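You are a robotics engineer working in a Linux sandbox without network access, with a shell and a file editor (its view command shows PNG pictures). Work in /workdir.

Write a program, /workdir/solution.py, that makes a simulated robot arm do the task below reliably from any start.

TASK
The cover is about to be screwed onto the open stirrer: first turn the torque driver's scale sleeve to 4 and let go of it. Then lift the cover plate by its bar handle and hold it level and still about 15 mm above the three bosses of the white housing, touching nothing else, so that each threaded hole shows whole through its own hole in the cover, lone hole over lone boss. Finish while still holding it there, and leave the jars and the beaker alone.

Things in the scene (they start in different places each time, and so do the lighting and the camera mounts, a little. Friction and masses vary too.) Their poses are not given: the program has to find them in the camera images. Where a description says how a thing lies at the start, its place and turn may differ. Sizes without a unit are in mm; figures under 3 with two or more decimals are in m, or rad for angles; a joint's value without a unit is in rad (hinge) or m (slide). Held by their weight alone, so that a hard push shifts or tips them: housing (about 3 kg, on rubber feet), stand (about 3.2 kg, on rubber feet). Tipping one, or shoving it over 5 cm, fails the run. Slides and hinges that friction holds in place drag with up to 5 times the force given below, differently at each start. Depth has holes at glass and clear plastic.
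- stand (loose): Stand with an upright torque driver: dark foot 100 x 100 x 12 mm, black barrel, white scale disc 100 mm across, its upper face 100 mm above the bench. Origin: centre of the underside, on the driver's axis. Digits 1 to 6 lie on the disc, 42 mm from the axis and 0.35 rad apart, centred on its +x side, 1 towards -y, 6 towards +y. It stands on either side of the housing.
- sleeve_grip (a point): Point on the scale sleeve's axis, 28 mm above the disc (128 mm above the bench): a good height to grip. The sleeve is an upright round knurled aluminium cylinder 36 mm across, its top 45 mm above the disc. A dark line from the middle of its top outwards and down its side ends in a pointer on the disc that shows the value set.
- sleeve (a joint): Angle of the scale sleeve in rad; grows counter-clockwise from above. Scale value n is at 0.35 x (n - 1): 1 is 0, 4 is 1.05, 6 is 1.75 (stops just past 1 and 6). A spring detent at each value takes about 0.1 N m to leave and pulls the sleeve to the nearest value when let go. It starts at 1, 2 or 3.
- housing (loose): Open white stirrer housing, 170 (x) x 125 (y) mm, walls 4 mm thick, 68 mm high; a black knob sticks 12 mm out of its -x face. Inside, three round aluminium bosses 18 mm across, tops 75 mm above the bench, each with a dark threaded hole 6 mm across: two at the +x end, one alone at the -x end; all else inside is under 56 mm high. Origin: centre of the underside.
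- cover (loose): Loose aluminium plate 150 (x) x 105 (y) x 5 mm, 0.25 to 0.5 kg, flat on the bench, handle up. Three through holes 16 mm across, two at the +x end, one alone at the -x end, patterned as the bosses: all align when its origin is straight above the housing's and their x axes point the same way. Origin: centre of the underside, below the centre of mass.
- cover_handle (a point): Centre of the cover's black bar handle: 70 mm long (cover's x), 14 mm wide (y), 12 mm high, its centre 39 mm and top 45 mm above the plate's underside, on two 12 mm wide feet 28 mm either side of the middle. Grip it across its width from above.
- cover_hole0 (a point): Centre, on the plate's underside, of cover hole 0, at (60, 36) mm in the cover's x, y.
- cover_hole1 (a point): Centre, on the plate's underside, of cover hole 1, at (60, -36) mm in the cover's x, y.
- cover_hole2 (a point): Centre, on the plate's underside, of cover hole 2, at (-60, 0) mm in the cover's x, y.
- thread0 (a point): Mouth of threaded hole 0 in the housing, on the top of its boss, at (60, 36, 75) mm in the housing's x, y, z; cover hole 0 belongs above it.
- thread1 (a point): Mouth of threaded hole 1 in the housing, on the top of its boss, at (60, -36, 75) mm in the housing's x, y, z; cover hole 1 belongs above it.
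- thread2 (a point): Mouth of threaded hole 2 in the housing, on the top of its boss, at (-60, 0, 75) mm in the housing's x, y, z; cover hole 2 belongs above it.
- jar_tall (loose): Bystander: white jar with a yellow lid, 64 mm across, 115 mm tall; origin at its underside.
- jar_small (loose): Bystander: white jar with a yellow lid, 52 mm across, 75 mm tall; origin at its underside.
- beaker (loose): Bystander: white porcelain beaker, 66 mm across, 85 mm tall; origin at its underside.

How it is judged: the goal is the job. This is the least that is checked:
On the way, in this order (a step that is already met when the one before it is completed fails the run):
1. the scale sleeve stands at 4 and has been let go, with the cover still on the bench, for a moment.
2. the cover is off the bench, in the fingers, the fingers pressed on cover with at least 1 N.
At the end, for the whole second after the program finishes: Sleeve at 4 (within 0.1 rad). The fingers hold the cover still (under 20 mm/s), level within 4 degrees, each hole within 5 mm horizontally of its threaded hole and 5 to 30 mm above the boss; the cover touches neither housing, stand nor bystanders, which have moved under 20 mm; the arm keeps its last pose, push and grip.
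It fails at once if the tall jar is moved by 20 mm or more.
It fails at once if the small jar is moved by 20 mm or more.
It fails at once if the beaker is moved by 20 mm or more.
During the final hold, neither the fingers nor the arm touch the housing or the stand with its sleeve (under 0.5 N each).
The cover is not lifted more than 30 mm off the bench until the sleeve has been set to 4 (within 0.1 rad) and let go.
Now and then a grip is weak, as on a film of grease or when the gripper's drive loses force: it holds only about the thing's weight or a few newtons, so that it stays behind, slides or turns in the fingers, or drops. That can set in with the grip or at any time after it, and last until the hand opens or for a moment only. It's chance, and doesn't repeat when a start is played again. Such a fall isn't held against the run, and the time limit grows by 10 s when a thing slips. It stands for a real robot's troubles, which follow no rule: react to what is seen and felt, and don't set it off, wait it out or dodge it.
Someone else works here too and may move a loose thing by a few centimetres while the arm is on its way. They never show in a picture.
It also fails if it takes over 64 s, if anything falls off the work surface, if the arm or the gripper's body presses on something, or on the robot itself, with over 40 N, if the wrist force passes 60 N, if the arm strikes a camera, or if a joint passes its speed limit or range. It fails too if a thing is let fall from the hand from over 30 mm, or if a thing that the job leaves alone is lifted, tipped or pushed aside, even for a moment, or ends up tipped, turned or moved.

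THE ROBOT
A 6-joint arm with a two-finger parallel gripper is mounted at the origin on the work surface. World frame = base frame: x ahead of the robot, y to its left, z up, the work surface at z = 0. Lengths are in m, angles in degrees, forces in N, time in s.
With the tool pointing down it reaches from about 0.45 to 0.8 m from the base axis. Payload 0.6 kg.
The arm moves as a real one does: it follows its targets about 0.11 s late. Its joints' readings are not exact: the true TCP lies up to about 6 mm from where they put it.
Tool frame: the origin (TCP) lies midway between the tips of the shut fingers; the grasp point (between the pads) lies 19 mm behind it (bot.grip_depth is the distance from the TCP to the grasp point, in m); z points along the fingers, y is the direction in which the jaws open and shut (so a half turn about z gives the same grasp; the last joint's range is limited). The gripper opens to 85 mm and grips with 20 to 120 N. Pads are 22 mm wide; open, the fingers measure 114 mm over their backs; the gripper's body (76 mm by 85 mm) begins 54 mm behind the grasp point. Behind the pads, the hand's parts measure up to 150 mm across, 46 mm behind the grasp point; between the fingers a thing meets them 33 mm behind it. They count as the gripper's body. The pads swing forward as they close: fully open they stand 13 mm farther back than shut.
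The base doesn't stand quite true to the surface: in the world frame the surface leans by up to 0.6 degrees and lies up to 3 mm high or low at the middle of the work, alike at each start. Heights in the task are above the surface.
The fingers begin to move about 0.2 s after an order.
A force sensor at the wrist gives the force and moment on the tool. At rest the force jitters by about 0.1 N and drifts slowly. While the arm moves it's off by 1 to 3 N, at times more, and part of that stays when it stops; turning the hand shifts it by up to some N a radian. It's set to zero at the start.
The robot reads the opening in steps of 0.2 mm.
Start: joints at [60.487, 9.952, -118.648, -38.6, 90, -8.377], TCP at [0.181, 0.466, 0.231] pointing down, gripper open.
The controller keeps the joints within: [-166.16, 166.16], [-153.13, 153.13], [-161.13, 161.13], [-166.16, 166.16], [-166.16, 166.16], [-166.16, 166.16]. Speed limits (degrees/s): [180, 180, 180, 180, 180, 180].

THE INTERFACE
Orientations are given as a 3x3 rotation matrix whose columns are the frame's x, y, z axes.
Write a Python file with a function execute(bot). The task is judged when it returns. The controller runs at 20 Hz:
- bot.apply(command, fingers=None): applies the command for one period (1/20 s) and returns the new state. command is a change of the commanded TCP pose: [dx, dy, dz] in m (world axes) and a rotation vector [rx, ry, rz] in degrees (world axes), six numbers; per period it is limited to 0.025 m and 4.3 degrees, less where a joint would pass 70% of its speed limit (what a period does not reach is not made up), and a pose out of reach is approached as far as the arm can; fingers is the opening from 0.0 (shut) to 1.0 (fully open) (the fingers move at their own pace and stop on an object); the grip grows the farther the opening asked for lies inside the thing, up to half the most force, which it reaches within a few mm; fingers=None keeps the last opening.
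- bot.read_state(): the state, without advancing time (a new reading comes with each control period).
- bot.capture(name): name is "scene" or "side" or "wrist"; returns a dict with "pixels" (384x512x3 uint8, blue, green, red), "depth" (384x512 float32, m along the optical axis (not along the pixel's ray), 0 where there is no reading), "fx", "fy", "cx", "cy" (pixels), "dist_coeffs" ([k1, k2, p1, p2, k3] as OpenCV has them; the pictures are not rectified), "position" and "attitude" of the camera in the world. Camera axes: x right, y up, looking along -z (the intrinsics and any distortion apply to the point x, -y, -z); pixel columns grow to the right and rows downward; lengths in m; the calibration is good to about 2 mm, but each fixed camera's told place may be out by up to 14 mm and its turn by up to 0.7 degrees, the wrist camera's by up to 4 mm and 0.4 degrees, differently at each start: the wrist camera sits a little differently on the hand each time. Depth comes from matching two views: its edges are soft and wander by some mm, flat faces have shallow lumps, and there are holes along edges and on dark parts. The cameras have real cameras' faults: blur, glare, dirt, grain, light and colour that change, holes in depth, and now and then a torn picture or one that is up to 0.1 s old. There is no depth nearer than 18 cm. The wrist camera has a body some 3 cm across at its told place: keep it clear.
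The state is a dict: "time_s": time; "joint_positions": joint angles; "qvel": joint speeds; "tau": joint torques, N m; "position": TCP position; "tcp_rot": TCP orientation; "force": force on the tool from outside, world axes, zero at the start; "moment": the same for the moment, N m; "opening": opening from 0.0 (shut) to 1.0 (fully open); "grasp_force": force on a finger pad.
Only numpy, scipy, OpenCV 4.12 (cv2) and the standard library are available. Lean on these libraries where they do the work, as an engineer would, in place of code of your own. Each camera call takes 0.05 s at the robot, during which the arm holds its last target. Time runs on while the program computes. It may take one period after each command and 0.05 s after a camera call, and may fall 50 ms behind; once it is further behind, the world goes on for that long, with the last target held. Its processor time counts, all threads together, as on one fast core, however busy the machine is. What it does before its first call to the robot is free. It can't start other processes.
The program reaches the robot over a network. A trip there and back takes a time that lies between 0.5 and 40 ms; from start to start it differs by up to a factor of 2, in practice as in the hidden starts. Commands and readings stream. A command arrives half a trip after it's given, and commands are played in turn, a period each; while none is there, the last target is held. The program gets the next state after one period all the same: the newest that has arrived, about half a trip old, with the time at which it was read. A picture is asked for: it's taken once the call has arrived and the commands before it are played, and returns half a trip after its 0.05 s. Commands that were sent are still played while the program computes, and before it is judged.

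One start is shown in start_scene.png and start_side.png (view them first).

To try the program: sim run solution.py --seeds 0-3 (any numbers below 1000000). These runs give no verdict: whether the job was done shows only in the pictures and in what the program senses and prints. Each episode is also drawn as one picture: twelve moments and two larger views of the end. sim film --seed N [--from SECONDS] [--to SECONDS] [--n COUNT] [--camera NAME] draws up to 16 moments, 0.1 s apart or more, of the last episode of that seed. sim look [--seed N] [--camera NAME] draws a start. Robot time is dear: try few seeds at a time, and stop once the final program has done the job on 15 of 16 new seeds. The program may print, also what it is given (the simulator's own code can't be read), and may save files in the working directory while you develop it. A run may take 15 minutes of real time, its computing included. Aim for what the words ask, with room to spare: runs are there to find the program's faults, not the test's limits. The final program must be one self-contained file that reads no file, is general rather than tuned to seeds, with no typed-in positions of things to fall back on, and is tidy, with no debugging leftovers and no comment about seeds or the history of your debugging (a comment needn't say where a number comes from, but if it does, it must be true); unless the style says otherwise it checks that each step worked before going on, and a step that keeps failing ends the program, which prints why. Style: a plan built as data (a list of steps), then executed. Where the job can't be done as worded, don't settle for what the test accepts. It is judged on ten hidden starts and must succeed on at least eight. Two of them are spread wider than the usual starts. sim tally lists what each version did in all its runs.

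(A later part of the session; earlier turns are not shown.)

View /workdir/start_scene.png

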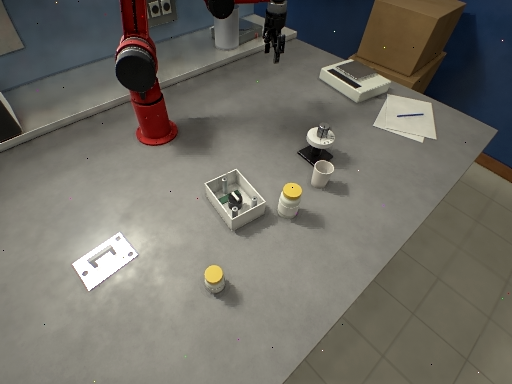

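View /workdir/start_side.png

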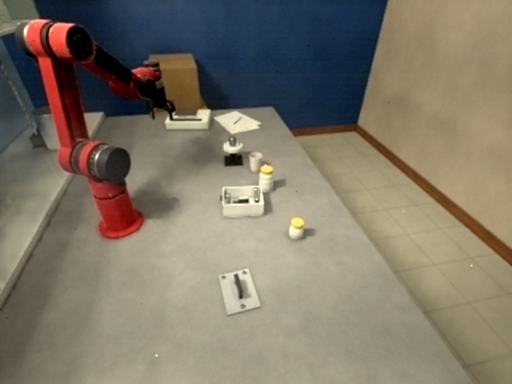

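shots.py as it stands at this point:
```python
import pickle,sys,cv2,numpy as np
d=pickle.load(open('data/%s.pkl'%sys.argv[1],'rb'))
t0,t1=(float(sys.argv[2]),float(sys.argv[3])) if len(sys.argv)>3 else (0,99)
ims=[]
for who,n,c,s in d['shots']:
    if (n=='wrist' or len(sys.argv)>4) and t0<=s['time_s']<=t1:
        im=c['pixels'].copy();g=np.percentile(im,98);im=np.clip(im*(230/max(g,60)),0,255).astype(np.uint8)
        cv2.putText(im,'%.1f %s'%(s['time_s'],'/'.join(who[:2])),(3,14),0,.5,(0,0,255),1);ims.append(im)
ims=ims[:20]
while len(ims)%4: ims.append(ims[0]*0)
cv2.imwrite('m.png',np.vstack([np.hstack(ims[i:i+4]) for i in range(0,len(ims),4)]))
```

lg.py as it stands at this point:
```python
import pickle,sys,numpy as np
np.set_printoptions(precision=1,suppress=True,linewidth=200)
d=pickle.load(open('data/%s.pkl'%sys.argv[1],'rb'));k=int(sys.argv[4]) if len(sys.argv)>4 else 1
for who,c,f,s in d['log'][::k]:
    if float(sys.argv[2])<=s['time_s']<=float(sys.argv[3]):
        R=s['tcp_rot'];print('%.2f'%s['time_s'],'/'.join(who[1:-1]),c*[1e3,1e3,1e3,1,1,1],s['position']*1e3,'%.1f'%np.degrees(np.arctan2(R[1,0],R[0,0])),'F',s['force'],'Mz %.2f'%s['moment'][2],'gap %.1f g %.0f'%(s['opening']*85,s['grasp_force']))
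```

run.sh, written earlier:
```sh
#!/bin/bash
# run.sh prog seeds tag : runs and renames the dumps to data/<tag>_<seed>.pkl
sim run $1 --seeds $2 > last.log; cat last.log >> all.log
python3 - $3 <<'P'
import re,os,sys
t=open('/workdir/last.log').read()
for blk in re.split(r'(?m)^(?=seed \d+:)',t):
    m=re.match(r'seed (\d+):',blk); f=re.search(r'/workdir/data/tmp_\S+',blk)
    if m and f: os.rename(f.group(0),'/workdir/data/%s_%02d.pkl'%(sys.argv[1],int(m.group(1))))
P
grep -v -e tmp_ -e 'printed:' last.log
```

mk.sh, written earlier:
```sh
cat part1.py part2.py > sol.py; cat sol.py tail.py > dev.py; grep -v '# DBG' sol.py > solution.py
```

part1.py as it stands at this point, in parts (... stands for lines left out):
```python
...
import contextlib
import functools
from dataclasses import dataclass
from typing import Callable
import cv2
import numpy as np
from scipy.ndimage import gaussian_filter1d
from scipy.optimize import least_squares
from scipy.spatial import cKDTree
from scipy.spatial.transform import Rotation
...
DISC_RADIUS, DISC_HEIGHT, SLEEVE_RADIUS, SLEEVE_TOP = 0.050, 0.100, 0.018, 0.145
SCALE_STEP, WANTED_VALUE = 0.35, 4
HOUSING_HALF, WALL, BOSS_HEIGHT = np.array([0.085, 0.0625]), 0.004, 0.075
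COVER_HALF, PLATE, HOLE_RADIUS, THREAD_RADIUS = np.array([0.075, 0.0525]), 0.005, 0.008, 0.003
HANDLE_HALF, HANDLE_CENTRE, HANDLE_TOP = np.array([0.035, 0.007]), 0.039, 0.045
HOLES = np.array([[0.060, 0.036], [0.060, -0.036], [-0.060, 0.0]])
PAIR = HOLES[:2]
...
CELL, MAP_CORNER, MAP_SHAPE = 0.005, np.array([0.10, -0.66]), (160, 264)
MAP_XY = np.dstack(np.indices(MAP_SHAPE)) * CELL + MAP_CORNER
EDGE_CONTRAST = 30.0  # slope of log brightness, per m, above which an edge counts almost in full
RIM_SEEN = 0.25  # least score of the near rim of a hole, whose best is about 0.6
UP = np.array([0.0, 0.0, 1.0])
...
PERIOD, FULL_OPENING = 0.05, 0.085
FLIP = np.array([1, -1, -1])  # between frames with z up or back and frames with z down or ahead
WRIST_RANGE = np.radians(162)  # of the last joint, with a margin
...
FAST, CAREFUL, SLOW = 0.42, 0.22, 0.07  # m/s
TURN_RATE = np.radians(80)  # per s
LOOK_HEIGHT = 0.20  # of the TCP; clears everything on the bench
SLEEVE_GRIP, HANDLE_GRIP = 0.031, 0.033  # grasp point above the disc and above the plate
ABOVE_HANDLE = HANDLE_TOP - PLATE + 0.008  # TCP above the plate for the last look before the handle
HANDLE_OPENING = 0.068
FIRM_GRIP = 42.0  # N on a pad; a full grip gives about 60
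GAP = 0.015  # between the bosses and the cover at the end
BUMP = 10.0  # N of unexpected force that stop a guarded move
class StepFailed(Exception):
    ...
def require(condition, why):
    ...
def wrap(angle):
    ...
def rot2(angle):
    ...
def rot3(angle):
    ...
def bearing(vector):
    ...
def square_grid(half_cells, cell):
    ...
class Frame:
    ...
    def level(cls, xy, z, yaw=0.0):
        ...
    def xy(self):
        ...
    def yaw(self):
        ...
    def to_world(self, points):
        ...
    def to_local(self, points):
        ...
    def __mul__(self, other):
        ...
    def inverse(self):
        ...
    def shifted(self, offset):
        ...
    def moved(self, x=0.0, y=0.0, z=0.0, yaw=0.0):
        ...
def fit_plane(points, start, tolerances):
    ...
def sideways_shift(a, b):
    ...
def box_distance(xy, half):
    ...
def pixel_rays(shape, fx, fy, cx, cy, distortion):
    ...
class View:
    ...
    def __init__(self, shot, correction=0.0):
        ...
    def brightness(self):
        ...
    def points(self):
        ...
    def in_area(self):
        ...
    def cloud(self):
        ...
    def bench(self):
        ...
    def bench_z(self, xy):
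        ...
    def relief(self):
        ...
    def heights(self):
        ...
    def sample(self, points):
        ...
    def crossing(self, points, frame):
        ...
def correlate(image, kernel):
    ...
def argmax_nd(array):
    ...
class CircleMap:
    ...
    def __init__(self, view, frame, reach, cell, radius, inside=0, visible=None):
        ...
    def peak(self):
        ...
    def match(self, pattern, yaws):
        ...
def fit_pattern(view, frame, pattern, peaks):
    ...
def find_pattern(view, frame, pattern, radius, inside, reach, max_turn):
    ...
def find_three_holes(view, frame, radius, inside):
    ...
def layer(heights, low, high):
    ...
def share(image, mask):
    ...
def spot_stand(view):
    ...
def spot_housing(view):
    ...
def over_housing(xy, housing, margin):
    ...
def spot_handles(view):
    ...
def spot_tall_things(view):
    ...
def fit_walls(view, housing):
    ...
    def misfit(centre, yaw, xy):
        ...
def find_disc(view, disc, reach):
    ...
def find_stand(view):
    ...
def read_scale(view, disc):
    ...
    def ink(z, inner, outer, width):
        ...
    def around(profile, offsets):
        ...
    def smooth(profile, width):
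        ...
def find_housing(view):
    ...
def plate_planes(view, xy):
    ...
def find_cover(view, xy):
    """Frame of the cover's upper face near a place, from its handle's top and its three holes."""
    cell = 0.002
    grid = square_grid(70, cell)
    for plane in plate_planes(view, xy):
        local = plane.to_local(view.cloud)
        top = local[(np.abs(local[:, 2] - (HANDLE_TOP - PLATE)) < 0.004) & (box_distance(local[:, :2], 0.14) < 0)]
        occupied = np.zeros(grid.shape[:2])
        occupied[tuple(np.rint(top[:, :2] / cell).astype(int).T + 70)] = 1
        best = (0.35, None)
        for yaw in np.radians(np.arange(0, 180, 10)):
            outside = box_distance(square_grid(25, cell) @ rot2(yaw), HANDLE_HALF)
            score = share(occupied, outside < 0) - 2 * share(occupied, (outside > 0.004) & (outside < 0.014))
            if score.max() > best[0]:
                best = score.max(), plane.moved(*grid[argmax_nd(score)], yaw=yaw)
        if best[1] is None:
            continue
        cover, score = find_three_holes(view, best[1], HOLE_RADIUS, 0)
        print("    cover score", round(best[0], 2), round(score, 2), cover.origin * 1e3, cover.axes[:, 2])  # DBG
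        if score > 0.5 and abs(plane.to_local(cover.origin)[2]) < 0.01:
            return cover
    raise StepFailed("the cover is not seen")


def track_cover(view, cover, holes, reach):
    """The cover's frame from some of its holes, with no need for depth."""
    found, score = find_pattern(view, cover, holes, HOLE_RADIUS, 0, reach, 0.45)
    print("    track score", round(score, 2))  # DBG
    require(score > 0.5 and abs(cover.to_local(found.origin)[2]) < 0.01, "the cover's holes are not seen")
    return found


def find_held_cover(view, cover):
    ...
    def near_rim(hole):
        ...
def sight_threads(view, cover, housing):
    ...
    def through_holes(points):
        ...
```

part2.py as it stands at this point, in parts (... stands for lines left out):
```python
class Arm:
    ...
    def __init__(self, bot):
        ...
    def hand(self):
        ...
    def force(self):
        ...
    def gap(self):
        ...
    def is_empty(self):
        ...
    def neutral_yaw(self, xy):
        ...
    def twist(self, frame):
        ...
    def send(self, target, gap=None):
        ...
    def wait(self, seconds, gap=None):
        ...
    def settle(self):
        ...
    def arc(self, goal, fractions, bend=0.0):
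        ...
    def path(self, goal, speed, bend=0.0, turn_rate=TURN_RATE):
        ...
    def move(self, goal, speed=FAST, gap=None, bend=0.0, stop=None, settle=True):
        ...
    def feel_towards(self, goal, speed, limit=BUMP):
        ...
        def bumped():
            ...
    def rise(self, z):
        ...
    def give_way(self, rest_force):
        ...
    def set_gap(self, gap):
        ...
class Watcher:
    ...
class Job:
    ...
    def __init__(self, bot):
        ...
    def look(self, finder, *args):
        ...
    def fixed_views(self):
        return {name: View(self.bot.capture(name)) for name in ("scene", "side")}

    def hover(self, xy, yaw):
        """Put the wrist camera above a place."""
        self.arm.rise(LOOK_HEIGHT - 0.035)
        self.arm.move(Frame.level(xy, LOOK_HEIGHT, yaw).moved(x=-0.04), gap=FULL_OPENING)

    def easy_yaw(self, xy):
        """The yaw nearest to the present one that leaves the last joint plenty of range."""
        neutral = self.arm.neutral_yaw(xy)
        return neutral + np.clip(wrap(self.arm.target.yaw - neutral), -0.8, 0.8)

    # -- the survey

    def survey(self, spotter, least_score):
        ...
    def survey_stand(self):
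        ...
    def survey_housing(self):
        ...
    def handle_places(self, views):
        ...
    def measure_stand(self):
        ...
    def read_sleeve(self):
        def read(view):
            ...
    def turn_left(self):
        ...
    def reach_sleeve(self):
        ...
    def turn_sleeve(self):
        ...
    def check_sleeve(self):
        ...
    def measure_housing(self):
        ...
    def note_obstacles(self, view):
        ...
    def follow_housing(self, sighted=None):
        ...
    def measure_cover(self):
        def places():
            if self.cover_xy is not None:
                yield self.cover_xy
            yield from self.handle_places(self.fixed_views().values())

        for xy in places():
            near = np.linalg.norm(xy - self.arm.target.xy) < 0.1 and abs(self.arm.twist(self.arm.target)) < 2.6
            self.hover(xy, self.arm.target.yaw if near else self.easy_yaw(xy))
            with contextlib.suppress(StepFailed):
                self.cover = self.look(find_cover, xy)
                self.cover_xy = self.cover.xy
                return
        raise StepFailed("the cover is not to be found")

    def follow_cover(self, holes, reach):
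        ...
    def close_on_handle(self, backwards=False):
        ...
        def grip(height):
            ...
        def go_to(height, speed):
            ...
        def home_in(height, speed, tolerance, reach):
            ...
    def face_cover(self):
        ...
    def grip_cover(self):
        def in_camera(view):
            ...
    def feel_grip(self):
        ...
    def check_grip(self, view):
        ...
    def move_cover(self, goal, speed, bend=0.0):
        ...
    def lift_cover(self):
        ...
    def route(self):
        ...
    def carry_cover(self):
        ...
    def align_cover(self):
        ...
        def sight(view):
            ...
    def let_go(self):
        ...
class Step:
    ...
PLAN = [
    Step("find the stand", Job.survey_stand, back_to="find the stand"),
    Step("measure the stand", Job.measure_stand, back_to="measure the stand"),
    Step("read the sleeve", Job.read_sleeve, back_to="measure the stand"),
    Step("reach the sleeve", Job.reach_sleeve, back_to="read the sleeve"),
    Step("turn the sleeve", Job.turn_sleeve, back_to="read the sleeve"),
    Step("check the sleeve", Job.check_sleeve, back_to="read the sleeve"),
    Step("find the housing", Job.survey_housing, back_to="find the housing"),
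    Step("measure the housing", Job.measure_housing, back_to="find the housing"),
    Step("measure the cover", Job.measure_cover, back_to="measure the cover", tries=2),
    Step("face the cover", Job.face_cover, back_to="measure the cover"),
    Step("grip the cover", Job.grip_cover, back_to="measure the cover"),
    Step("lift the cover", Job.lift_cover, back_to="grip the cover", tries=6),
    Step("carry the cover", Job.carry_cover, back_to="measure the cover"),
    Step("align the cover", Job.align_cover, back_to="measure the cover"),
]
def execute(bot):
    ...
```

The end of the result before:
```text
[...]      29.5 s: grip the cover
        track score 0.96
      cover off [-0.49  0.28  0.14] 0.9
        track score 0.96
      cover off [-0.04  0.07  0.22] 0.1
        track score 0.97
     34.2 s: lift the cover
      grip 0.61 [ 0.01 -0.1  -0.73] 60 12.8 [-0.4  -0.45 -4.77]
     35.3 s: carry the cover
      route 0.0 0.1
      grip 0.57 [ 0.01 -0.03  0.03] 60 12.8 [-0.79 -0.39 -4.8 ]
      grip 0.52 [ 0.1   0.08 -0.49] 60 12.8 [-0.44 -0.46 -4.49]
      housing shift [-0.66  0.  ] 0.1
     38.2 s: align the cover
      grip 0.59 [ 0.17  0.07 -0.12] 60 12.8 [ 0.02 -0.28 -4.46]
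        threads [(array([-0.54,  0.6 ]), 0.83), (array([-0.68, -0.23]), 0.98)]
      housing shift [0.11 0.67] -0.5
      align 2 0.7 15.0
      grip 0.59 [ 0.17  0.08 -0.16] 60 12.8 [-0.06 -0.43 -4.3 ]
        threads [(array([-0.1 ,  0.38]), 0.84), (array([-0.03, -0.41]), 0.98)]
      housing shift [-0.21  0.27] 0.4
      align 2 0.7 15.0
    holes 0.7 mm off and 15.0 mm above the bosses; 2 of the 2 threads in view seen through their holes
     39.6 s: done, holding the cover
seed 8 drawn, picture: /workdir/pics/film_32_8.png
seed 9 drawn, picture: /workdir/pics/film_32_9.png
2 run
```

```bash
cd /workdir; sim film --seed 8 --from 26.5 --to 38.5 --n 12; (cat dev.py; echo "DIST=0.10"; cat inj2.py) > dev2.py; ./run.sh dev2.py 10-11 c | grep -v -e 'disc score' -e 'sleeve off' -e 'track score'
```

```text
picture: /workdir/pics/part_0_8.png
seed 10: ran (50.71 s, 1.13 s of it while the program computed)
  peaks (forces smoothed over 0.04 s; joint_speed as a share of its limit): {'wrist_N': 13.38, 'joint_speed': 0.44}
      0.0 s: find the stand
      0.0 s: measure the stand
    mount [-1.33  1.49  0.  ]
      4.9 s: read the sleeve
    the sleeve stands at 1.95
      5.5 s: reach the sleeve
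      8.5 s: turn the sleeve
     12.3 s: check the sleeve
    the sleeve stands at 3.97
     14.2 s: find the housing
     14.2 s: measure the housing
        housing score 0.99
        housing score 0.99
     16.4 s: measure the cover
        cover score 0.91 0.96 [508.13 229.62  -1.66] [0. 0. 1.]
     18.2 s: face the cover
     18.2 s: grip the cover
      cover off [-0.75 -1.09 -0.01] 1.4
      cover off [-0.03 -0.37 -0.21] 0.4
     23.0 s: lift the cover
      grip 0.6 [ 0.06  0.02 -0.26] 59 12.8 [-0.06 -0.08 -4.05]
     24.1 s: carry the cover
      route 0.0 0.1
      grip 0.57 [0.03 0.03 0.27] 59 12.8 [-0.1  -0.25 -4.06]
    INJECT 26.5417
      grip 0.11 [ -1.91   2.11 -10.65] 0 0.0 [ 0.02  0.09 -0.01]
      grip 0.11 [ -1.95   2.11 -10.7 ] 0 0.0 [ 0.02  0.09 -0.01]
    could not carry the cover: the cover has left the fingers
     28.3 s: measure the cover
        cover score 0.97 0.95 [566.13  31.38  73.26] [-0.06  0.1   0.99]
     30.0 s: face the cover
     30.0 s: grip the cover
      cover off [-0.52 -0.48 -0.89] 0.8
      cover off [ 0.02 -0.18 -0.27] 0.3
     34.7 s: lift the cover
      grip 0.59 [-0.06  0.03  0.04] 58 12.8 [ 0.01 -0.02 -3.94]
     35.8 s: carry the cover
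      route 0.0 0.1
      grip 0.6 [-0.54  0.23 -5.83] 63 12.6 [-0.43 -0.06 -4.15]
      grip 0.6 [-0.54  0.24 -5.82] 63 12.6 [-0.43 -0.06 -4.15]
    could not carry the cover: the cover has slipped in the fingers
     38.8 s: measure the cover
        cover score 0.96 0.9 [568.27  31.84  73.18] [-0.06  0.1   0.99]
     40.7 s: face the cover
     40.7 s: grip the cover
      cover off [-0.43 -0.31 -0.87] 0.7
      cover off [ 0.04 -0.3   0.15] 0.3
     45.2 s: lift the cover
      grip 0.58 [-0.11 -0.01  0.24] 58 12.8 [-0.06 -0.32 -3.84]
     46.3 s: carry the cover
      route 0.0 0.1
      grip 0.54 [-0.    0.06  0.49] 58 12.8 [ 0.15 -0.42 -4.16]
      grip 0.53 [-0.07 -0.16 -0.53] 58 12.8 [-0.09 -0.18 -3.62]
      housing shift [-0.02 -0.1 ] 0.5
     48.0 s: align the cover
      grip 0.59 [ 0.01 -0.12 -0.11] 58 12.8 [ 0.13 -0.55 -4.  ]
        threads [(array([-0.37,  0.44]), 0.75), (array([-0.17, -0.7 ]), 0.99)]
      housing shift [-0.48 -0.67] 0.7
      align 2 0.7 15.1
      grip 0.59 [ 0.01 -0.12 -0.11] 58 12.8 [ 0.03 -0.09 -3.8 ]
        threads [(array([-0.07,  0.7 ]), 0.74), (array([-0.09, -0.5 ]), 0.99)]
      housing shift [-0.21  0.84] -0.3
      align 2 0.6 15.1
    holes 0.6 mm off and 15.1 mm above the bosses; 2 of the 2 threads in view seen through their holes
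     49.4 s: done, holding the cover
seed 11: ran (45.17 s, 1.51 s of it while the program computed)
  peaks (forces smoothed over 0.04 s; joint_speed as a share of its limit): {'wrist_N': 6.98, 'joint_speed': 0.45}
      0.0 s: find the stand
      0.0 s: measure the stand
    mount [-2.32 -3.46  0.  ]
      4.9 s: read the sleeve
    the sleeve stands at 1.02
      5.5 s: reach the sleeve
      8.5 s: turn the sleeve
     12.8 s: check the sleeve
    the sleeve stands at 4.02
     14.6 s: find the housing
     14.6 s: measure the housing
        housing score 0.99
        housing score 0.99
     16.6 s: measure the cover
        cover score 0.92 0.95 [378.7  323.07  -2.  ] [0. 0. 1.]
     18.9 s: face the cover
      cover off [ 0.64 -0.06  0.32] 0.8
     27.8 s: grip the cover
      cover off [ 0.03  0.92 -0.7 ] 1.0
      cover off [-0.11  0.39  0.06] 0.4
     34.2 s: lift the cover
      grip 0.6 [-0.06  0.09 -0.62] 59 12.8 [ 0.08  0.32 -2.96]
     35.4 s: carry the cover
      route 0.0 0.1
      grip 0.3 [0.33 0.25 0.32] 59 12.8 [-0.21  0.09 -3.19]
    INJECT 38.65
      grip 0.13 [  0.69   0.81 -18.67] 0 0.0 [-0.36  0.14  0.07]
      grip 0.11 [  0.75   0.81 -18.67] 0 0.0 [-0.36  0.14  0.07]
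    could not carry the cover: the cover has left the fingers
     40.4 s: measure the cover
        cover score 0.98 0.47 [520.17 -39.52  72.32] [-0.    0.12  0.99]
        cover score 0.98 0.47 [520.16 -39.51  72.3 ] [-0.01  0.12  0.99]
    could not measure the cover: the cover is not to be found
     42.1 s: measure the cover
        cover score 0.97 0.38 [520.15 -39.33  71.92] [-0.    0.13  0.99]
        cover score 0.97 0.47 [520.02 -39.28  71.79] [-0.    0.12  0.99]
    could not measure the cover: the cover is not to be found
    giving up after 2 tries to measure the cover
seed 10 drawn, picture: /workdir/pics/film_34_10.png
seed 11 drawn, picture: /workdir/pics/film_34_11.png
2 run
```

View /workdir/pics/part_0_8.png

```bash
cd /workdir; python3 shots.py c_11 33 45; cp m.png m2.png; python3 shots.py c_10 27 41; python3 lg.py c_10 35.5 38 2 | cut -c1-170
```

View /workdir/m2.png

View /workdir/m.png

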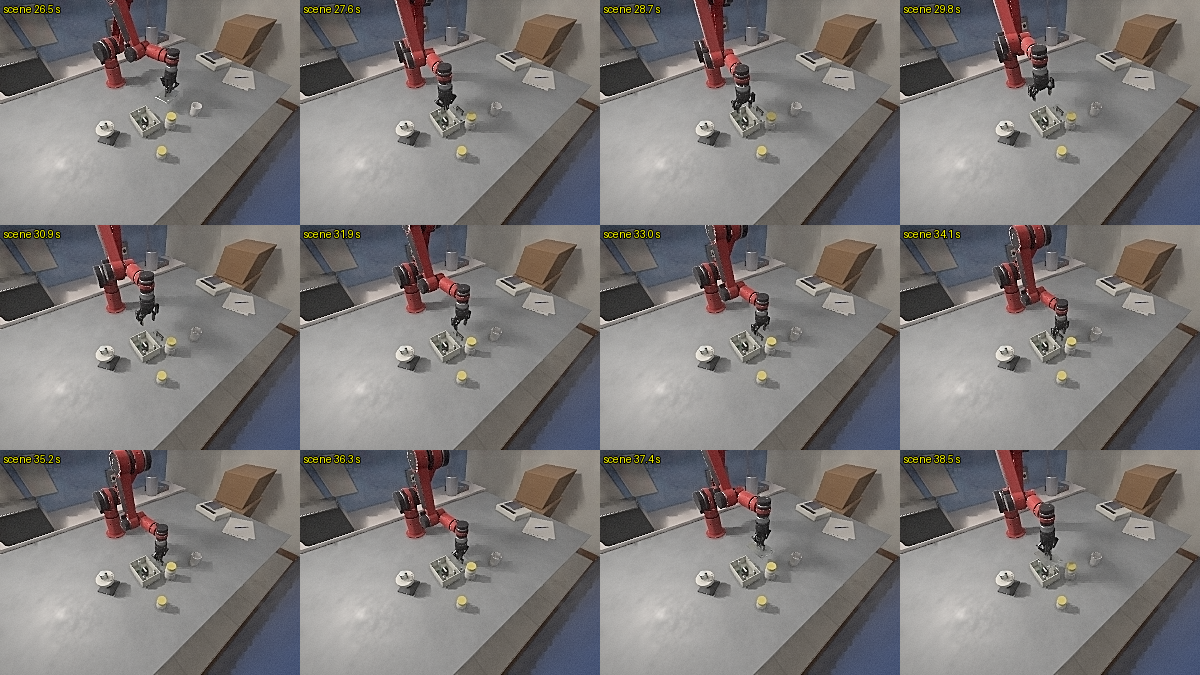

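```text
35.58 feel_towards/move [0. 0. 0. 0. 0. 0.] [564.5  32.2 106.3] 18.3 F [-0.3 -0.2 -4.1] Mz 0.00 gap 12.8 g 58
35.68 feel_towards/settle/wait [0. 0. 0. 0. 0. 0.] [564.7  32.2 106.6] 18.3 F [ 0.2 -0.1 -3.6] Mz 0.01 gap 12.8 g 58
35.78 feel_towards/settle/wait [0. 0. 0. 0. 0. 0.] [564.8  32.1 106.6] 18.3 F [ 0.1 -0.1 -3.9] Mz 0.00 gap 12.8 g 58
36.02 move_cover/move_cover/move/s [ 0.1 -0.1  0.4  0.3  0.2  0. ] [564.9  32.1 106.7] 18.3 F [-0.1 -0.1 -3.6] Mz 0.00 gap 12.8 g 58
36.12 move_cover/move_cover/move/s [ 0.3 -0.4  2.   1.6  1.   0. ] [564.4  32.5 106.6] 18.3 F [-0.   0.2 -3.8] Mz -0.01 gap 12.8 g 58
36.22 move_cover/move_cover/move/s [ 0.2 -0.2  1.2  1.   0.6  0. ] [563.9  32.4 108. ] 18.4 F [-0.6  0.7 -4.5] Mz -0.01 gap 12.8 g 58
36.32 move_cover/move_cover/move/settle/wait/s [0. 0. 0. 0. 0. 0.] [566.7  29.8 113.9] 18.2 F [ 1.3 -0.9 -4.7] Mz 0.01 gap 12.6 g 64
36.42 move_cover/move_cover/move/settle/wait/s [0. 0. 0. 0. 0. 0.] [566.7  29.4 115.1] 18.2 F [ 0.8 -0.7 -3.4] Mz 0.01 gap 12.6 g 63
36.52 move_cover/move_cover/move/settle/wait/s [0. 0. 0. 0. 0. 0.] [565.4  30.4 113.8] 18.3 F [-0.3  0.1 -4.4] Mz 0.00 gap 12.6 g 63
36.76 feel_towards/move [-0.   0.  -0.2  0.   0.   0. ] [565.7  30.6 114.1] 18.3 F [-0.1 -0.5 -3.9] Mz 0.00 gap 12.6 g 63
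36.86 feel_towards/move [ 0.   0.  -0.8  0.   0.   0. ] [565.8  30.6 114.1] 18.3 F [-0.1 -0.3 -3.8] Mz 0.01 gap 12.6 g 63
36.96 feel_towards/move [ 0.   0.  -1.5  0.   0.   0. ] [566.2  30.6 113.8] 18.3 F [-0.2 -0.  -3.4] Mz -0.00 gap 12.6 g 63
37.06 feel_towards/move [ 0.   0.  -1.7  0.   0.   0. ] [566.8  30.6 111.8] 18.3 F [ 0.2 -0.3 -3.4] Mz -0.00 gap 12.6 g 63
37.16 feel_towards/move [ 0.   0.  -1.7  0.   0.   0. ] [566.5  30.6 108.1] 18.3 F [-0.2 -0.2 -3.7] Mz -0.01 gap 12.6 g 63
37.26 feel_towards/move [ 0.   0.  -1.7  0.   0.   0. ] [566.   30.6 104.2] 18.3 F [-0.3  0.  -3.8] Mz -0.00 gap 12.6 g 63
37.36 feel_towards/move [ 0.   0.  -1.7  0.   0.   0. ] [566.1  30.6 100.9] 18.3 F [ 0.2 -0.  -3.9] Mz 0.01 gap 12.6 g 63
37.46 feel_towards/move [ 0.   0.  -1.7  0.   0.   0. ] [566.1  30.6  97.5] 18.3 F [ 0.1 -0.  -3.7] Mz 0.00 gap 12.6 g 63
37.56 feel_towards/move [ 0.   0.  -1.5  0.   0.   0. ] [566.5  30.7  94.7] 18.3 F [-2.6 -0.2  2.8] Mz 0.00 gap 12.6 g 64
37.66 feel_towards/move [ 0.   0.  -0.8  0.   0.   0. ] [569.1  30.6  94.6] 18.3 F [-3.3  0.4  9.5] Mz -0.00 gap 12.6 g 65
37.76 feel_towards/settle/wait [0. 0. 0. 0. 0. 0.] [570.2  30.5  94.6] 18.3 F [-2.6  0.6 10.5] Mz -0.02 gap 12.6 g 65
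37.86 feel_towards/settle/wait [0. 0. 0. 0. 0. 0.] [569.5  30.4  94.9] 18.3 F [ 0.3 -0.3 -1.1] Mz -0.00 gap 12.6 g 64
37.96 feel_towards/settle/wait [0. 0. 0. 0. 0. 0.] [569.2  30.5  95.1] 18.3 F [ 0.5  0.2 -2. ] Mz 0.00 gap 12.6 g 64
```

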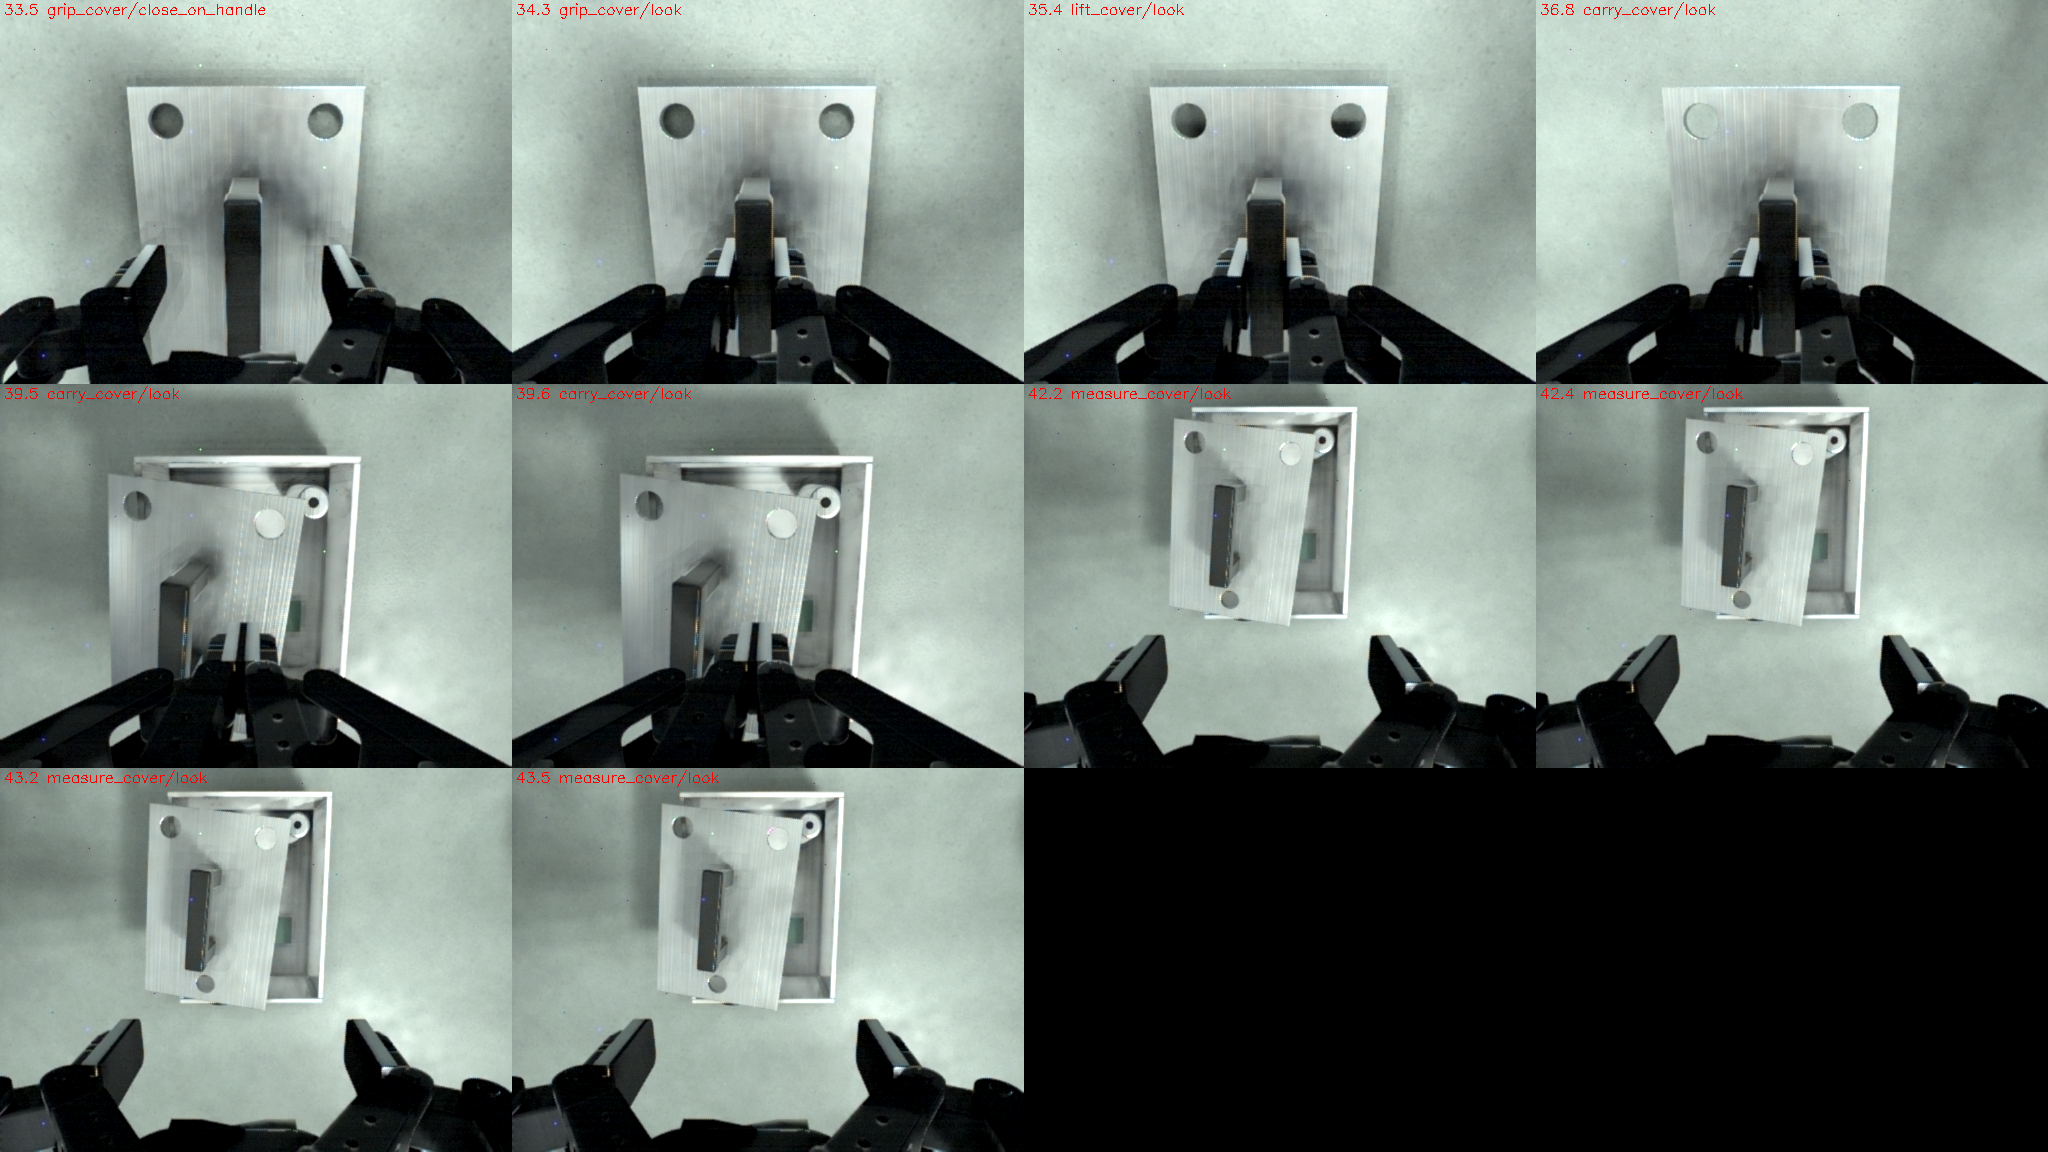

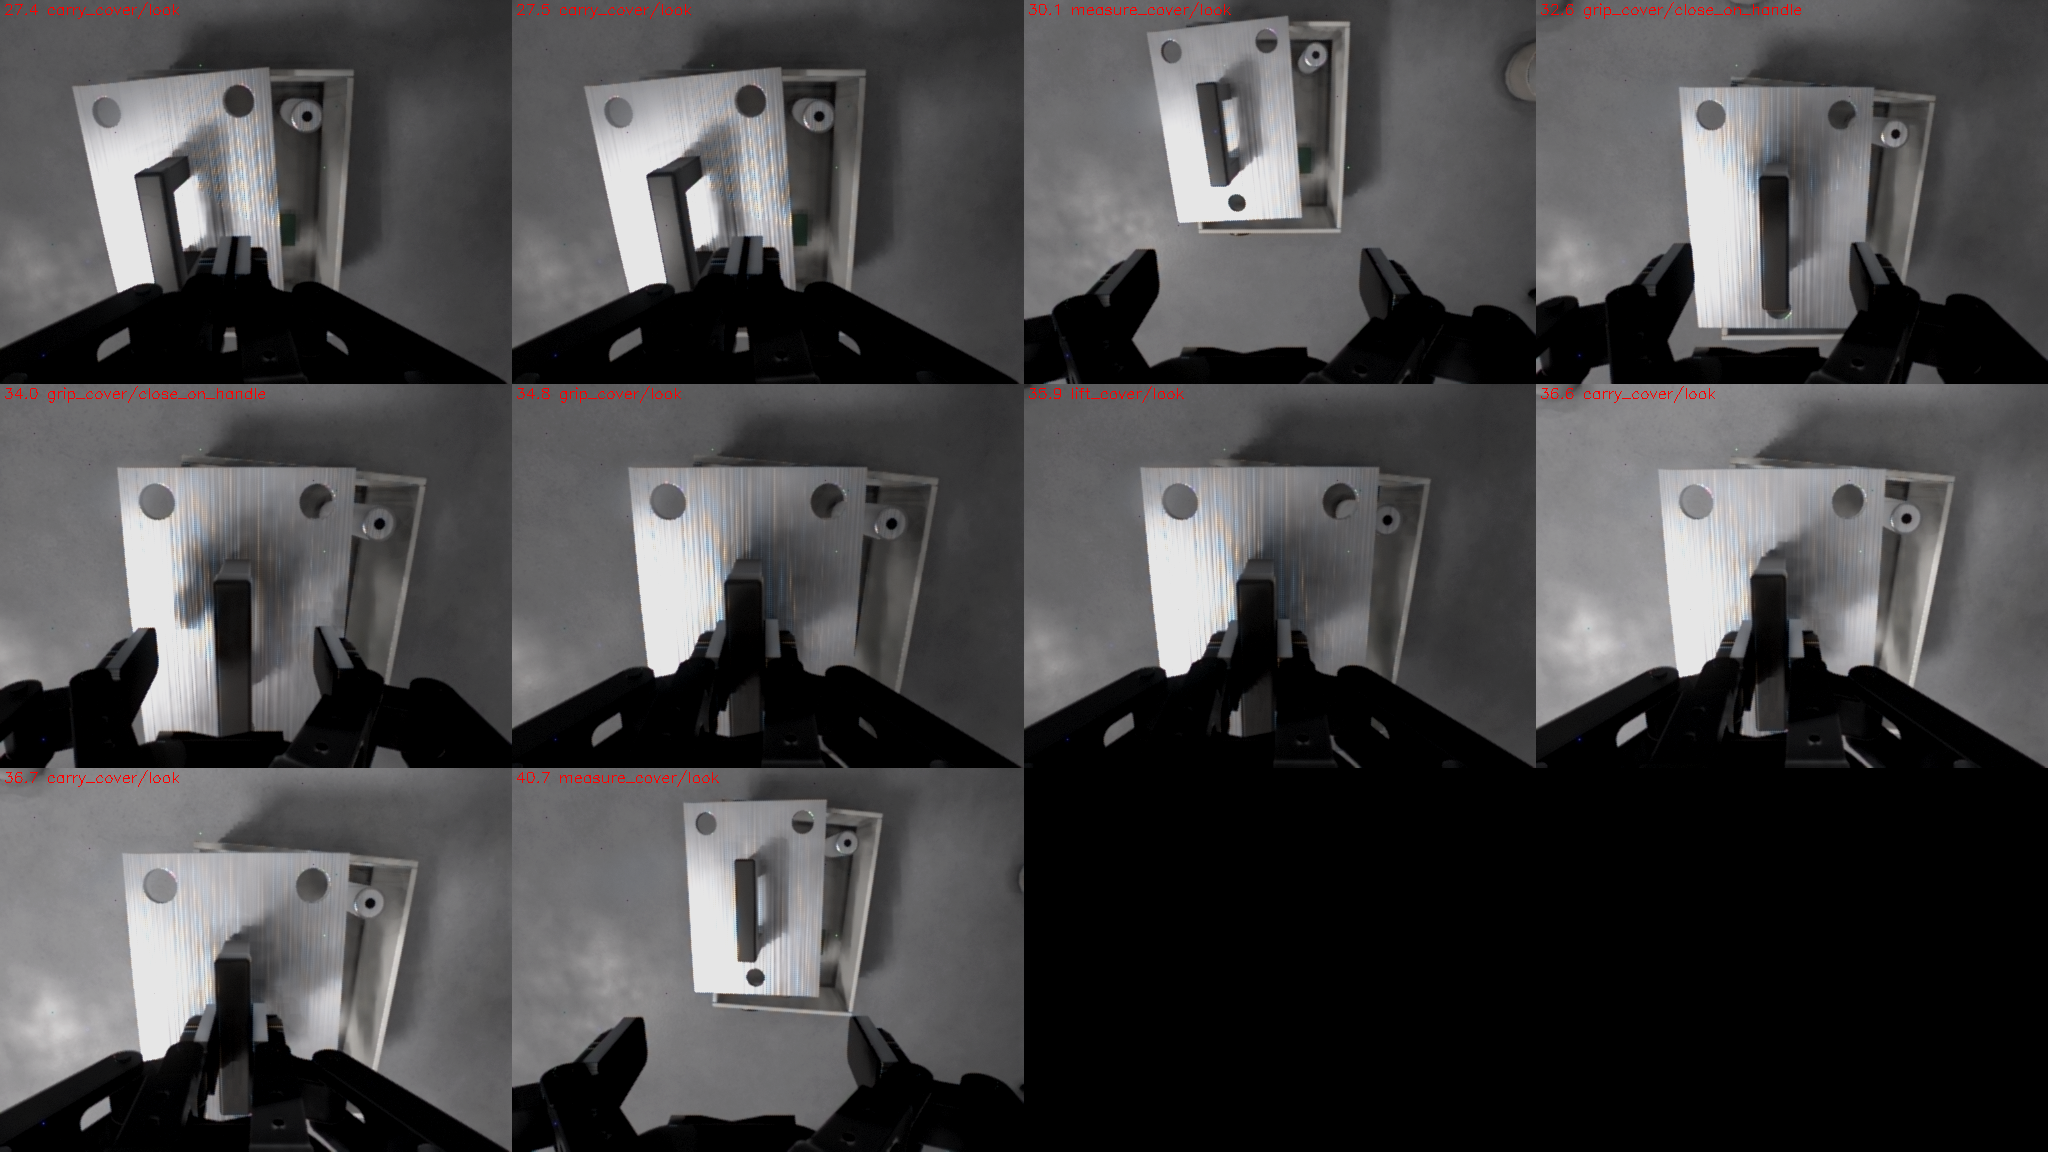

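```bash
cd /workdir; cat > t6.py <<'E'
import sol,pickle,sys,io,contextlib
from sol import *
np.set_printoptions(precision=2,suppress=True,linewidth=200)
def V(c):
    if c['depth'].dtype==np.uint16: c=dict(c,depth=(c['depth']*1e-4).astype(np.float32))
    return View(c)
rng=np.random.default_rng(0)
fs=[];ts=[]
for f in ['a_01','a_02','a_05','b_06','c_10']:
    d=pickle.load(open('data/%s.pkl'%f,'rb'))
    for who,n,c,s in d['shots']:
        if n!='wrist':continue
        nocover=who[0] in('measure_stand','reach_sleeve','check_sleeve','measure_housing') or (f=='a_01' and s['time_s']<28)
        if not nocover: continue
        v=V(c);b=io.StringIO()
        with contextlib.redirect_stdout(b):
            try: find_cover(v,s['position'][:2]+s['tcp_rot'][:2,0]*.04)
            except StepFailed: pass
        if b.getvalue(): print(f,who[0],b.getvalue().strip())
        hand=Frame(s['position'],s['tcp_rot']*FLIP)
        ts.append(find_pattern(v,hand.moved(z=-.048),PAIR,HOLE_RADIUS,0,.06,.45)[1])
print(np.sort(ts))
E
python3 t6.py
```

```text
a_01 measure_cover cover score 0.37 0.0 [476.11 309.2   94.37] [-0.  0.  1.]
a_02 measure_housing cover score 0.37 0.34 [636.95 -66.34  38.14] [ 0.02 -0.38  0.92]
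a_05 measure_housing cover score 0.35 0.0 [542.68 135.64  -2.48] [-0.06  0.02  1.  ]
[0.09 0.15 0.15 0.16 0.16 0.16 0.16 0.18 0.2  0.2  0.22 0.22 0.22 0.22 0.22 0.23 0.25 0.26 0.26 0.28 0.28 0.29 0.29 0.29 0.29 0.29 0.3  0.31 0.31 0.31 0.33 0.33 0.33 0.33 0.33 0.34 0.35 0.36 0.38
 0.38 0.38 0.39 0.39 0.39 0.47]
```

```bash
cd /workdir; python3 - <<'E'
def rep(t,a,b):
    assert t.count(a)==1,(t.count(a),a); return t.replace(a,b)
t=open('part1.py').read()
t=rep(t,"best = (0.35, None)","best = (0.25, None)")
t=rep(t,"if score > 0.5 and abs(plane","if score > 0.2 and score + best[0] > 1.1 and abs(plane")
t=rep(t,"require(score > 0.5 and abs(cover.to_local","require(score > 0.3 and abs(cover.to_local")
open('part1.py','w').write(t)
t=open('part2.py').read()
t=rep(t,'''    def easy_yaw(self, xy):
        """The yaw nearest to the present one that leaves the last joint plenty of range."""''','''    def easy_yaw(self, xy, most_twist=0.8):
        """The yaw nearest to the present one that keeps the last joint well within its range."""''')
t=rep(t,"neutral), -0.8, 0.8)","neutral), -most_twist, most_twist)")
t=rep(t,''' < 0.1 and abs(self.arm.twist(self.arm.target)) < 2.6
            self.hover(xy, self.arm.target.yaw if near else self.easy_yaw(xy))''',''' < 0.1
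            self.hover(xy, self.easy_yaw(xy, 2.5) if near else self.easy_yaw(xy))''')
t=rep(t,'back_to="measure the cover", tries=2)','back_to="measure the cover", tries=3)')
open('part2.py','w').write(t)
E
sh mk.sh; (cat dev.py; echo "DIST=0.125"; cat inj2.py) > dev2.py; ./run.sh dev2.py 11-13 c | grep -v -e 'disc score' -e 'sleeve off'
```

```text
seed 11: ran (53.33 s, 0.83 s of it while the program computed)
  peaks (forces smoothed over 0.04 s; joint_speed as a share of its limit): {'wrist_N': 7.03, 'joint_speed': 0.45}
      0.0 s: find the stand
      0.0 s: measure the stand
    mount [-2.31 -3.47  0.  ]
      4.9 s: read the sleeve
    the sleeve stands at 1.02
      5.5 s: reach the sleeve
      8.5 s: turn the sleeve
     12.8 s: check the sleeve
    the sleeve stands at 4.02
     14.6 s: find the housing
     14.6 s: measure the housing
        housing score 0.99
        housing score 0.99
     16.6 s: measure the cover
        cover score 0.93 0.95 [378.79 323.09  -1.46] [0. 0. 1.]
     18.9 s: face the cover
        track score 0.96
      cover off [ 0.47 -0.06 -0.36] 0.5
        track score 0.92
     27.8 s: grip the cover
        track score 0.96
      cover off [ 0.01  0.88 -0.77] 1.0
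        track score 0.96
      cover off [-0.08  0.42  0.16] 0.4
        track score 0.97
     34.2 s: lift the cover
      grip 0.6 [-0.06  0.09 -0.61] 59 12.8 [ 0.07  0.3  -2.89]
     35.3 s: carry the cover
      route 0.0 0.1
      grip 0.33 [0.35 0.14 0.04] 50 13.1 [ 0.07  0.18 -3.11]
    INJECT 38.5083
      grip 0.23 [ -0.19   0.32 -18.52] 0 0.0 [-0.5   0.38 -0.18]
      grip 0.21 [ -0.2    0.28 -18.33] 0 0.0 [-0.5   0.38 -0.18]
    could not carry the cover: the cover has left the fingers
     40.3 s: measure the cover
        cover score 0.76 0.95 [549.75  67.1   -1.31] [0. 0. 1.]
     42.1 s: face the cover
     42.1 s: grip the cover
        track score 0.97
      cover off [-0.68  0.13 -0.28] 0.8
        track score 0.97
      cover off [0.22 0.05 0.35] 0.3
        track score 0.97
     46.8 s: lift the cover
      grip 0.61 [-0.03  0.1  -0.6 ] 59 12.8 [-0.34  0.06 -2.84]
     47.9 s: carry the cover
      route 0.0 0.1
      grip 0.58 [-0.1   0.03  0.07] 59 12.8 [-0.22  0.15 -3.08]
      grip 0.44 [-0.06 -0.02 -0.86] 59 12.8 [-0.32  0.22 -3.14]
      housing shift [0.27 1.55] 0.8
     50.7 s: align the cover
      grip 0.51 [-0.04 -0.01 -0.51] 59 12.8 [-0.15  0.13 -2.86]
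        threads [(array([0.19, 0.49]), 0.99), (array([0.41, 0.02]), 0.99)]
      housing shift [0.4  0.28] -0.1
      align 2 0.8 15.0
      grip 0.53 [-0.09 -0.03 -0.59] 59 12.8 [-0.42 -0.18 -2.92]
        threads [(array([-0.05,  0.28]), 0.99), (array([-0.19, -0.18]), 0.98)]
      housing shift [-0.07  0.75] -0.1
      align 2 0.8 15.0
    holes 0.8 mm off and 15.0 mm above the bosses; 2 of the 2 threads in view seen through their holes
     52.0 s: done, holding the cover
seed 12: ran (48.48 s, 1.23 s of it while the program computed)
  peaks (forces smoothed over 0.04 s; joint_speed as a share of its limit): {'wrist_N': 5.58, 'joint_speed': 0.46}
      0.0 s: find the stand
      0.0 s: measure the stand
    mount [ 1.94 -0.83  0.  ]
      4.8 s: read the sleeve
    the sleeve stands at 2.05
      5.3 s: reach the sleeve
      8.3 s: turn the sleeve
     12.1 s: check the sleeve
    the sleeve stands at 3.99
     13.9 s: find the housing
     13.9 s: measure the housing
        housing score 0.99
        housing score 0.99
     15.8 s: measure the cover
        cover score 0.92 0.95 [563.86 269.53   3.25] [0. 0. 1.]
     17.9 s: face the cover
     17.9 s: grip the cover
        track score 0.97
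      cover off [ 0.99  0.49 -2.07] 1.2
        track score 0.96
      cover off [0.   0.12 0.35] 0.2
        track score 0.96
     23.3 s: lift the cover
      grip 0.6 [-0.01 -0.02 -0.21] 60 12.8 [ 0.04  0.11 -4.73]
     24.4 s: carry the cover
      route -0.09 0.141
      grip 0.59 [ 0.05 -0.01 -0.6 ] 60 12.8 [-0.43  0.33 -4.79]
    INJECT 27.125
    could not carry the cover: the cover has left the fingers
     28.6 s: measure the cover
        cover score 0.28 0.2 [533.54 -52.13  39.64] [ 0.03 -0.12  0.99]
        cover score 0.83 0.96 [496.14 123.82   2.39] [0. 0. 1.]
     31.7 s: face the cover
     31.7 s: grip the cover
        track score 0.96
      cover off [ 0.09 -0.88  0.76] 0.9
        track score 0.97
      cover off [ 0.17 -0.11  0.04] 0.3
        track score 0.96
     36.4 s: lift the cover
      grip 0.53 [ -0.14  -0.14 -15.91] 13 13.3 [0.52 0.59 0.02]
      grip 0.48 [ -0.14  -0.14 -15.9 ] 13 13.3 [0.52 0.59 0.02]
    could not lift the cover: the grip has gone weak
     39.7 s: grip the cover
        track score 0.97
      cover off [-0.52  0.19  0.46] 0.6
        track score 0.96
     41.2 s: lift the cover
      grip 0.61 [ 0.14  0.23 -0.7 ] 60 12.6 [-0.55  0.1  -4.64]
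     42.3 s: carry the cover
      route 0.0 0.14
      grip 0.59 [0.06 0.13 0.21] 60 12.6 [-0.2   0.18 -4.59]
      grip 0.46 [ 0.23  0.37 -0.91] 60 12.6 [-0.3   0.16 -4.19]
      housing shift [0.29 0.22] 0.0
     45.3 s: align the cover
      grip 0.6 [ 0.21  0.24 -0.68] 60 12.6 [-0.21  0.33 -4.14]
        threads [(array([-0.05,  0.66]), 0.98), (array([0.04, 0.04]), 0.99)]
      housing shift [-0.19  1.12] 0.7
      align 2 0.8 15.6
      grip 0.6 [ 0.21  0.25 -0.61] 60 12.6 [-0.59  0.22 -4.26]
        threads [(array([-0.17,  0.13]), 0.97), (array([-0.09, -0.3 ]), 0.99)]
      housing shift [0.5 2.2] -0.3
      align 2 0.6 15.1
    holes 0.6 mm off and 15.1 mm above the bosses; 2 of the 2 threads in view seen through their holes
     47.1 s: done, holding the cover
seed 13: ran (43.18 s, 1.16 s of it while the program computed)
  peaks (forces smoothed over 0.04 s; joint_speed as a share of its limit): {'wrist_N': 6.47, 'joint_speed': 0.44}; upsets: ['stand was moved 32 mm at 1.3 s']
      0.0 s: find the stand
      0.0 s: measure the stand
    mount [ 1.22 -3.88  0.  ]
      3.6 s: read the sleeve
    the sleeve stands at 2.99
      4.2 s: reach the sleeve
      7.1 s: turn the sleeve
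     10.4 s: check the sleeve
    the sleeve stands at 3.99
     12.2 s: find the housing
     12.2 s: measure the housing
        housing score 0.99
        housing score 0.99
     13.8 s: measure the cover
        cover score 0.93 0.97 [ 596.39 -337.74    1.79] [0. 0. 1.]
     16.2 s: face the cover
     16.2 s: grip the cover
        track score 0.97
      cover off [ 0.17 -0.01 -0.94] 0.2
        track score 0.97
      cover off [ 0.09  0.11 -0.03] 0.2
        track score 0.97
     22.5 s: lift the cover
      grip 0.61 [-0.05  0.15 -0.51] 60 12.8 [ 0.7  -0.13 -4.3 ]
     23.6 s: carry the cover
      route -0.09 0.1
      grip 0.58 [-0.01  0.04  0.17] 60 12.8 [ 0.64 -0.26 -4.37]
    INJECT 26.6333
    could not carry the cover: the cover has left the fingers
     28.1 s: measure the cover
        cover score 0.37 0.11 [ 514.74 -139.48    1.01] [0. 0. 1.]
        cover score 0.27 0.22 [533.89 170.34  30.71] [ 0.   -0.03  1.  ]
        cover score 0.37 0.09 [ 514.79 -139.63    0.77] [0. 0. 1.]
        cover score 0.27 0.0 [497.73  83.41  32.79] [ 0.01 -0.03  1.  ]
        cover score 0.93 0.97 [ 512.72 -172.44    1.85] [0. 0. 1.]
     31.7 s: face the cover
     31.7 s: grip the cover
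        track score 0.98
      cover off [-1.14  0.16  0.13] 1.2
        track score 0.98
      cover off [-0.01  0.    0.2 ] 0.1
        track score 0.97
     36.4 s: lift the cover
      grip 0.61 [ 0.01 -0.1  -0.4 ] 60 12.6 [ 0.52  0.47 -4.27]
     37.5 s: carry the cover
      route -0.03 0.1
      grip 0.6 [-0.   -0.04  0.12] 60 12.6 [ 0.7   0.35 -4.62]
      grip 0.57 [ 0.19 -0.09 -1.01] 60 12.6 [ 0.26 -0.01 -4.29]
      housing shift [-0.68 -1.07] -0.2
     40.5 s: align the cover
      grip 0.61 [ 0.18 -0.03 -0.78] 60 12.6 [ 0.41  0.33 -4.13]
        threads [(array([-0.85,  0.46]), 0.95), (array([-0.89, -0.02]), 1.0)]
      housing shift [-0.11 -0.9 ] 0.5
      align 2 1.2 14.9
      grip 0.61 [ 0.16 -0.02 -0.82] 60 12.6 [ 0.35  0.33 -4.3 ]
        threads [(array([0.01, 0.33]), 0.93), (array([-0.01, -0.26]), 0.99)]
      housing shift [ 0.59 -0.28] -0.2
      align 2 0.9 14.8
    holes 0.9 mm off and 14.8 mm above the bosses; 2 of the 2 threads in view seen through their holes
     41.9 s: done, holding the cover
seed 11 drawn, picture: /workdir/pics/film_37_11.png
seed 12 drawn, picture: /workdir/pics/film_37_12.png
seed 13 drawn, picture: /workdir/pics/film_37_13.png
3 run
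```

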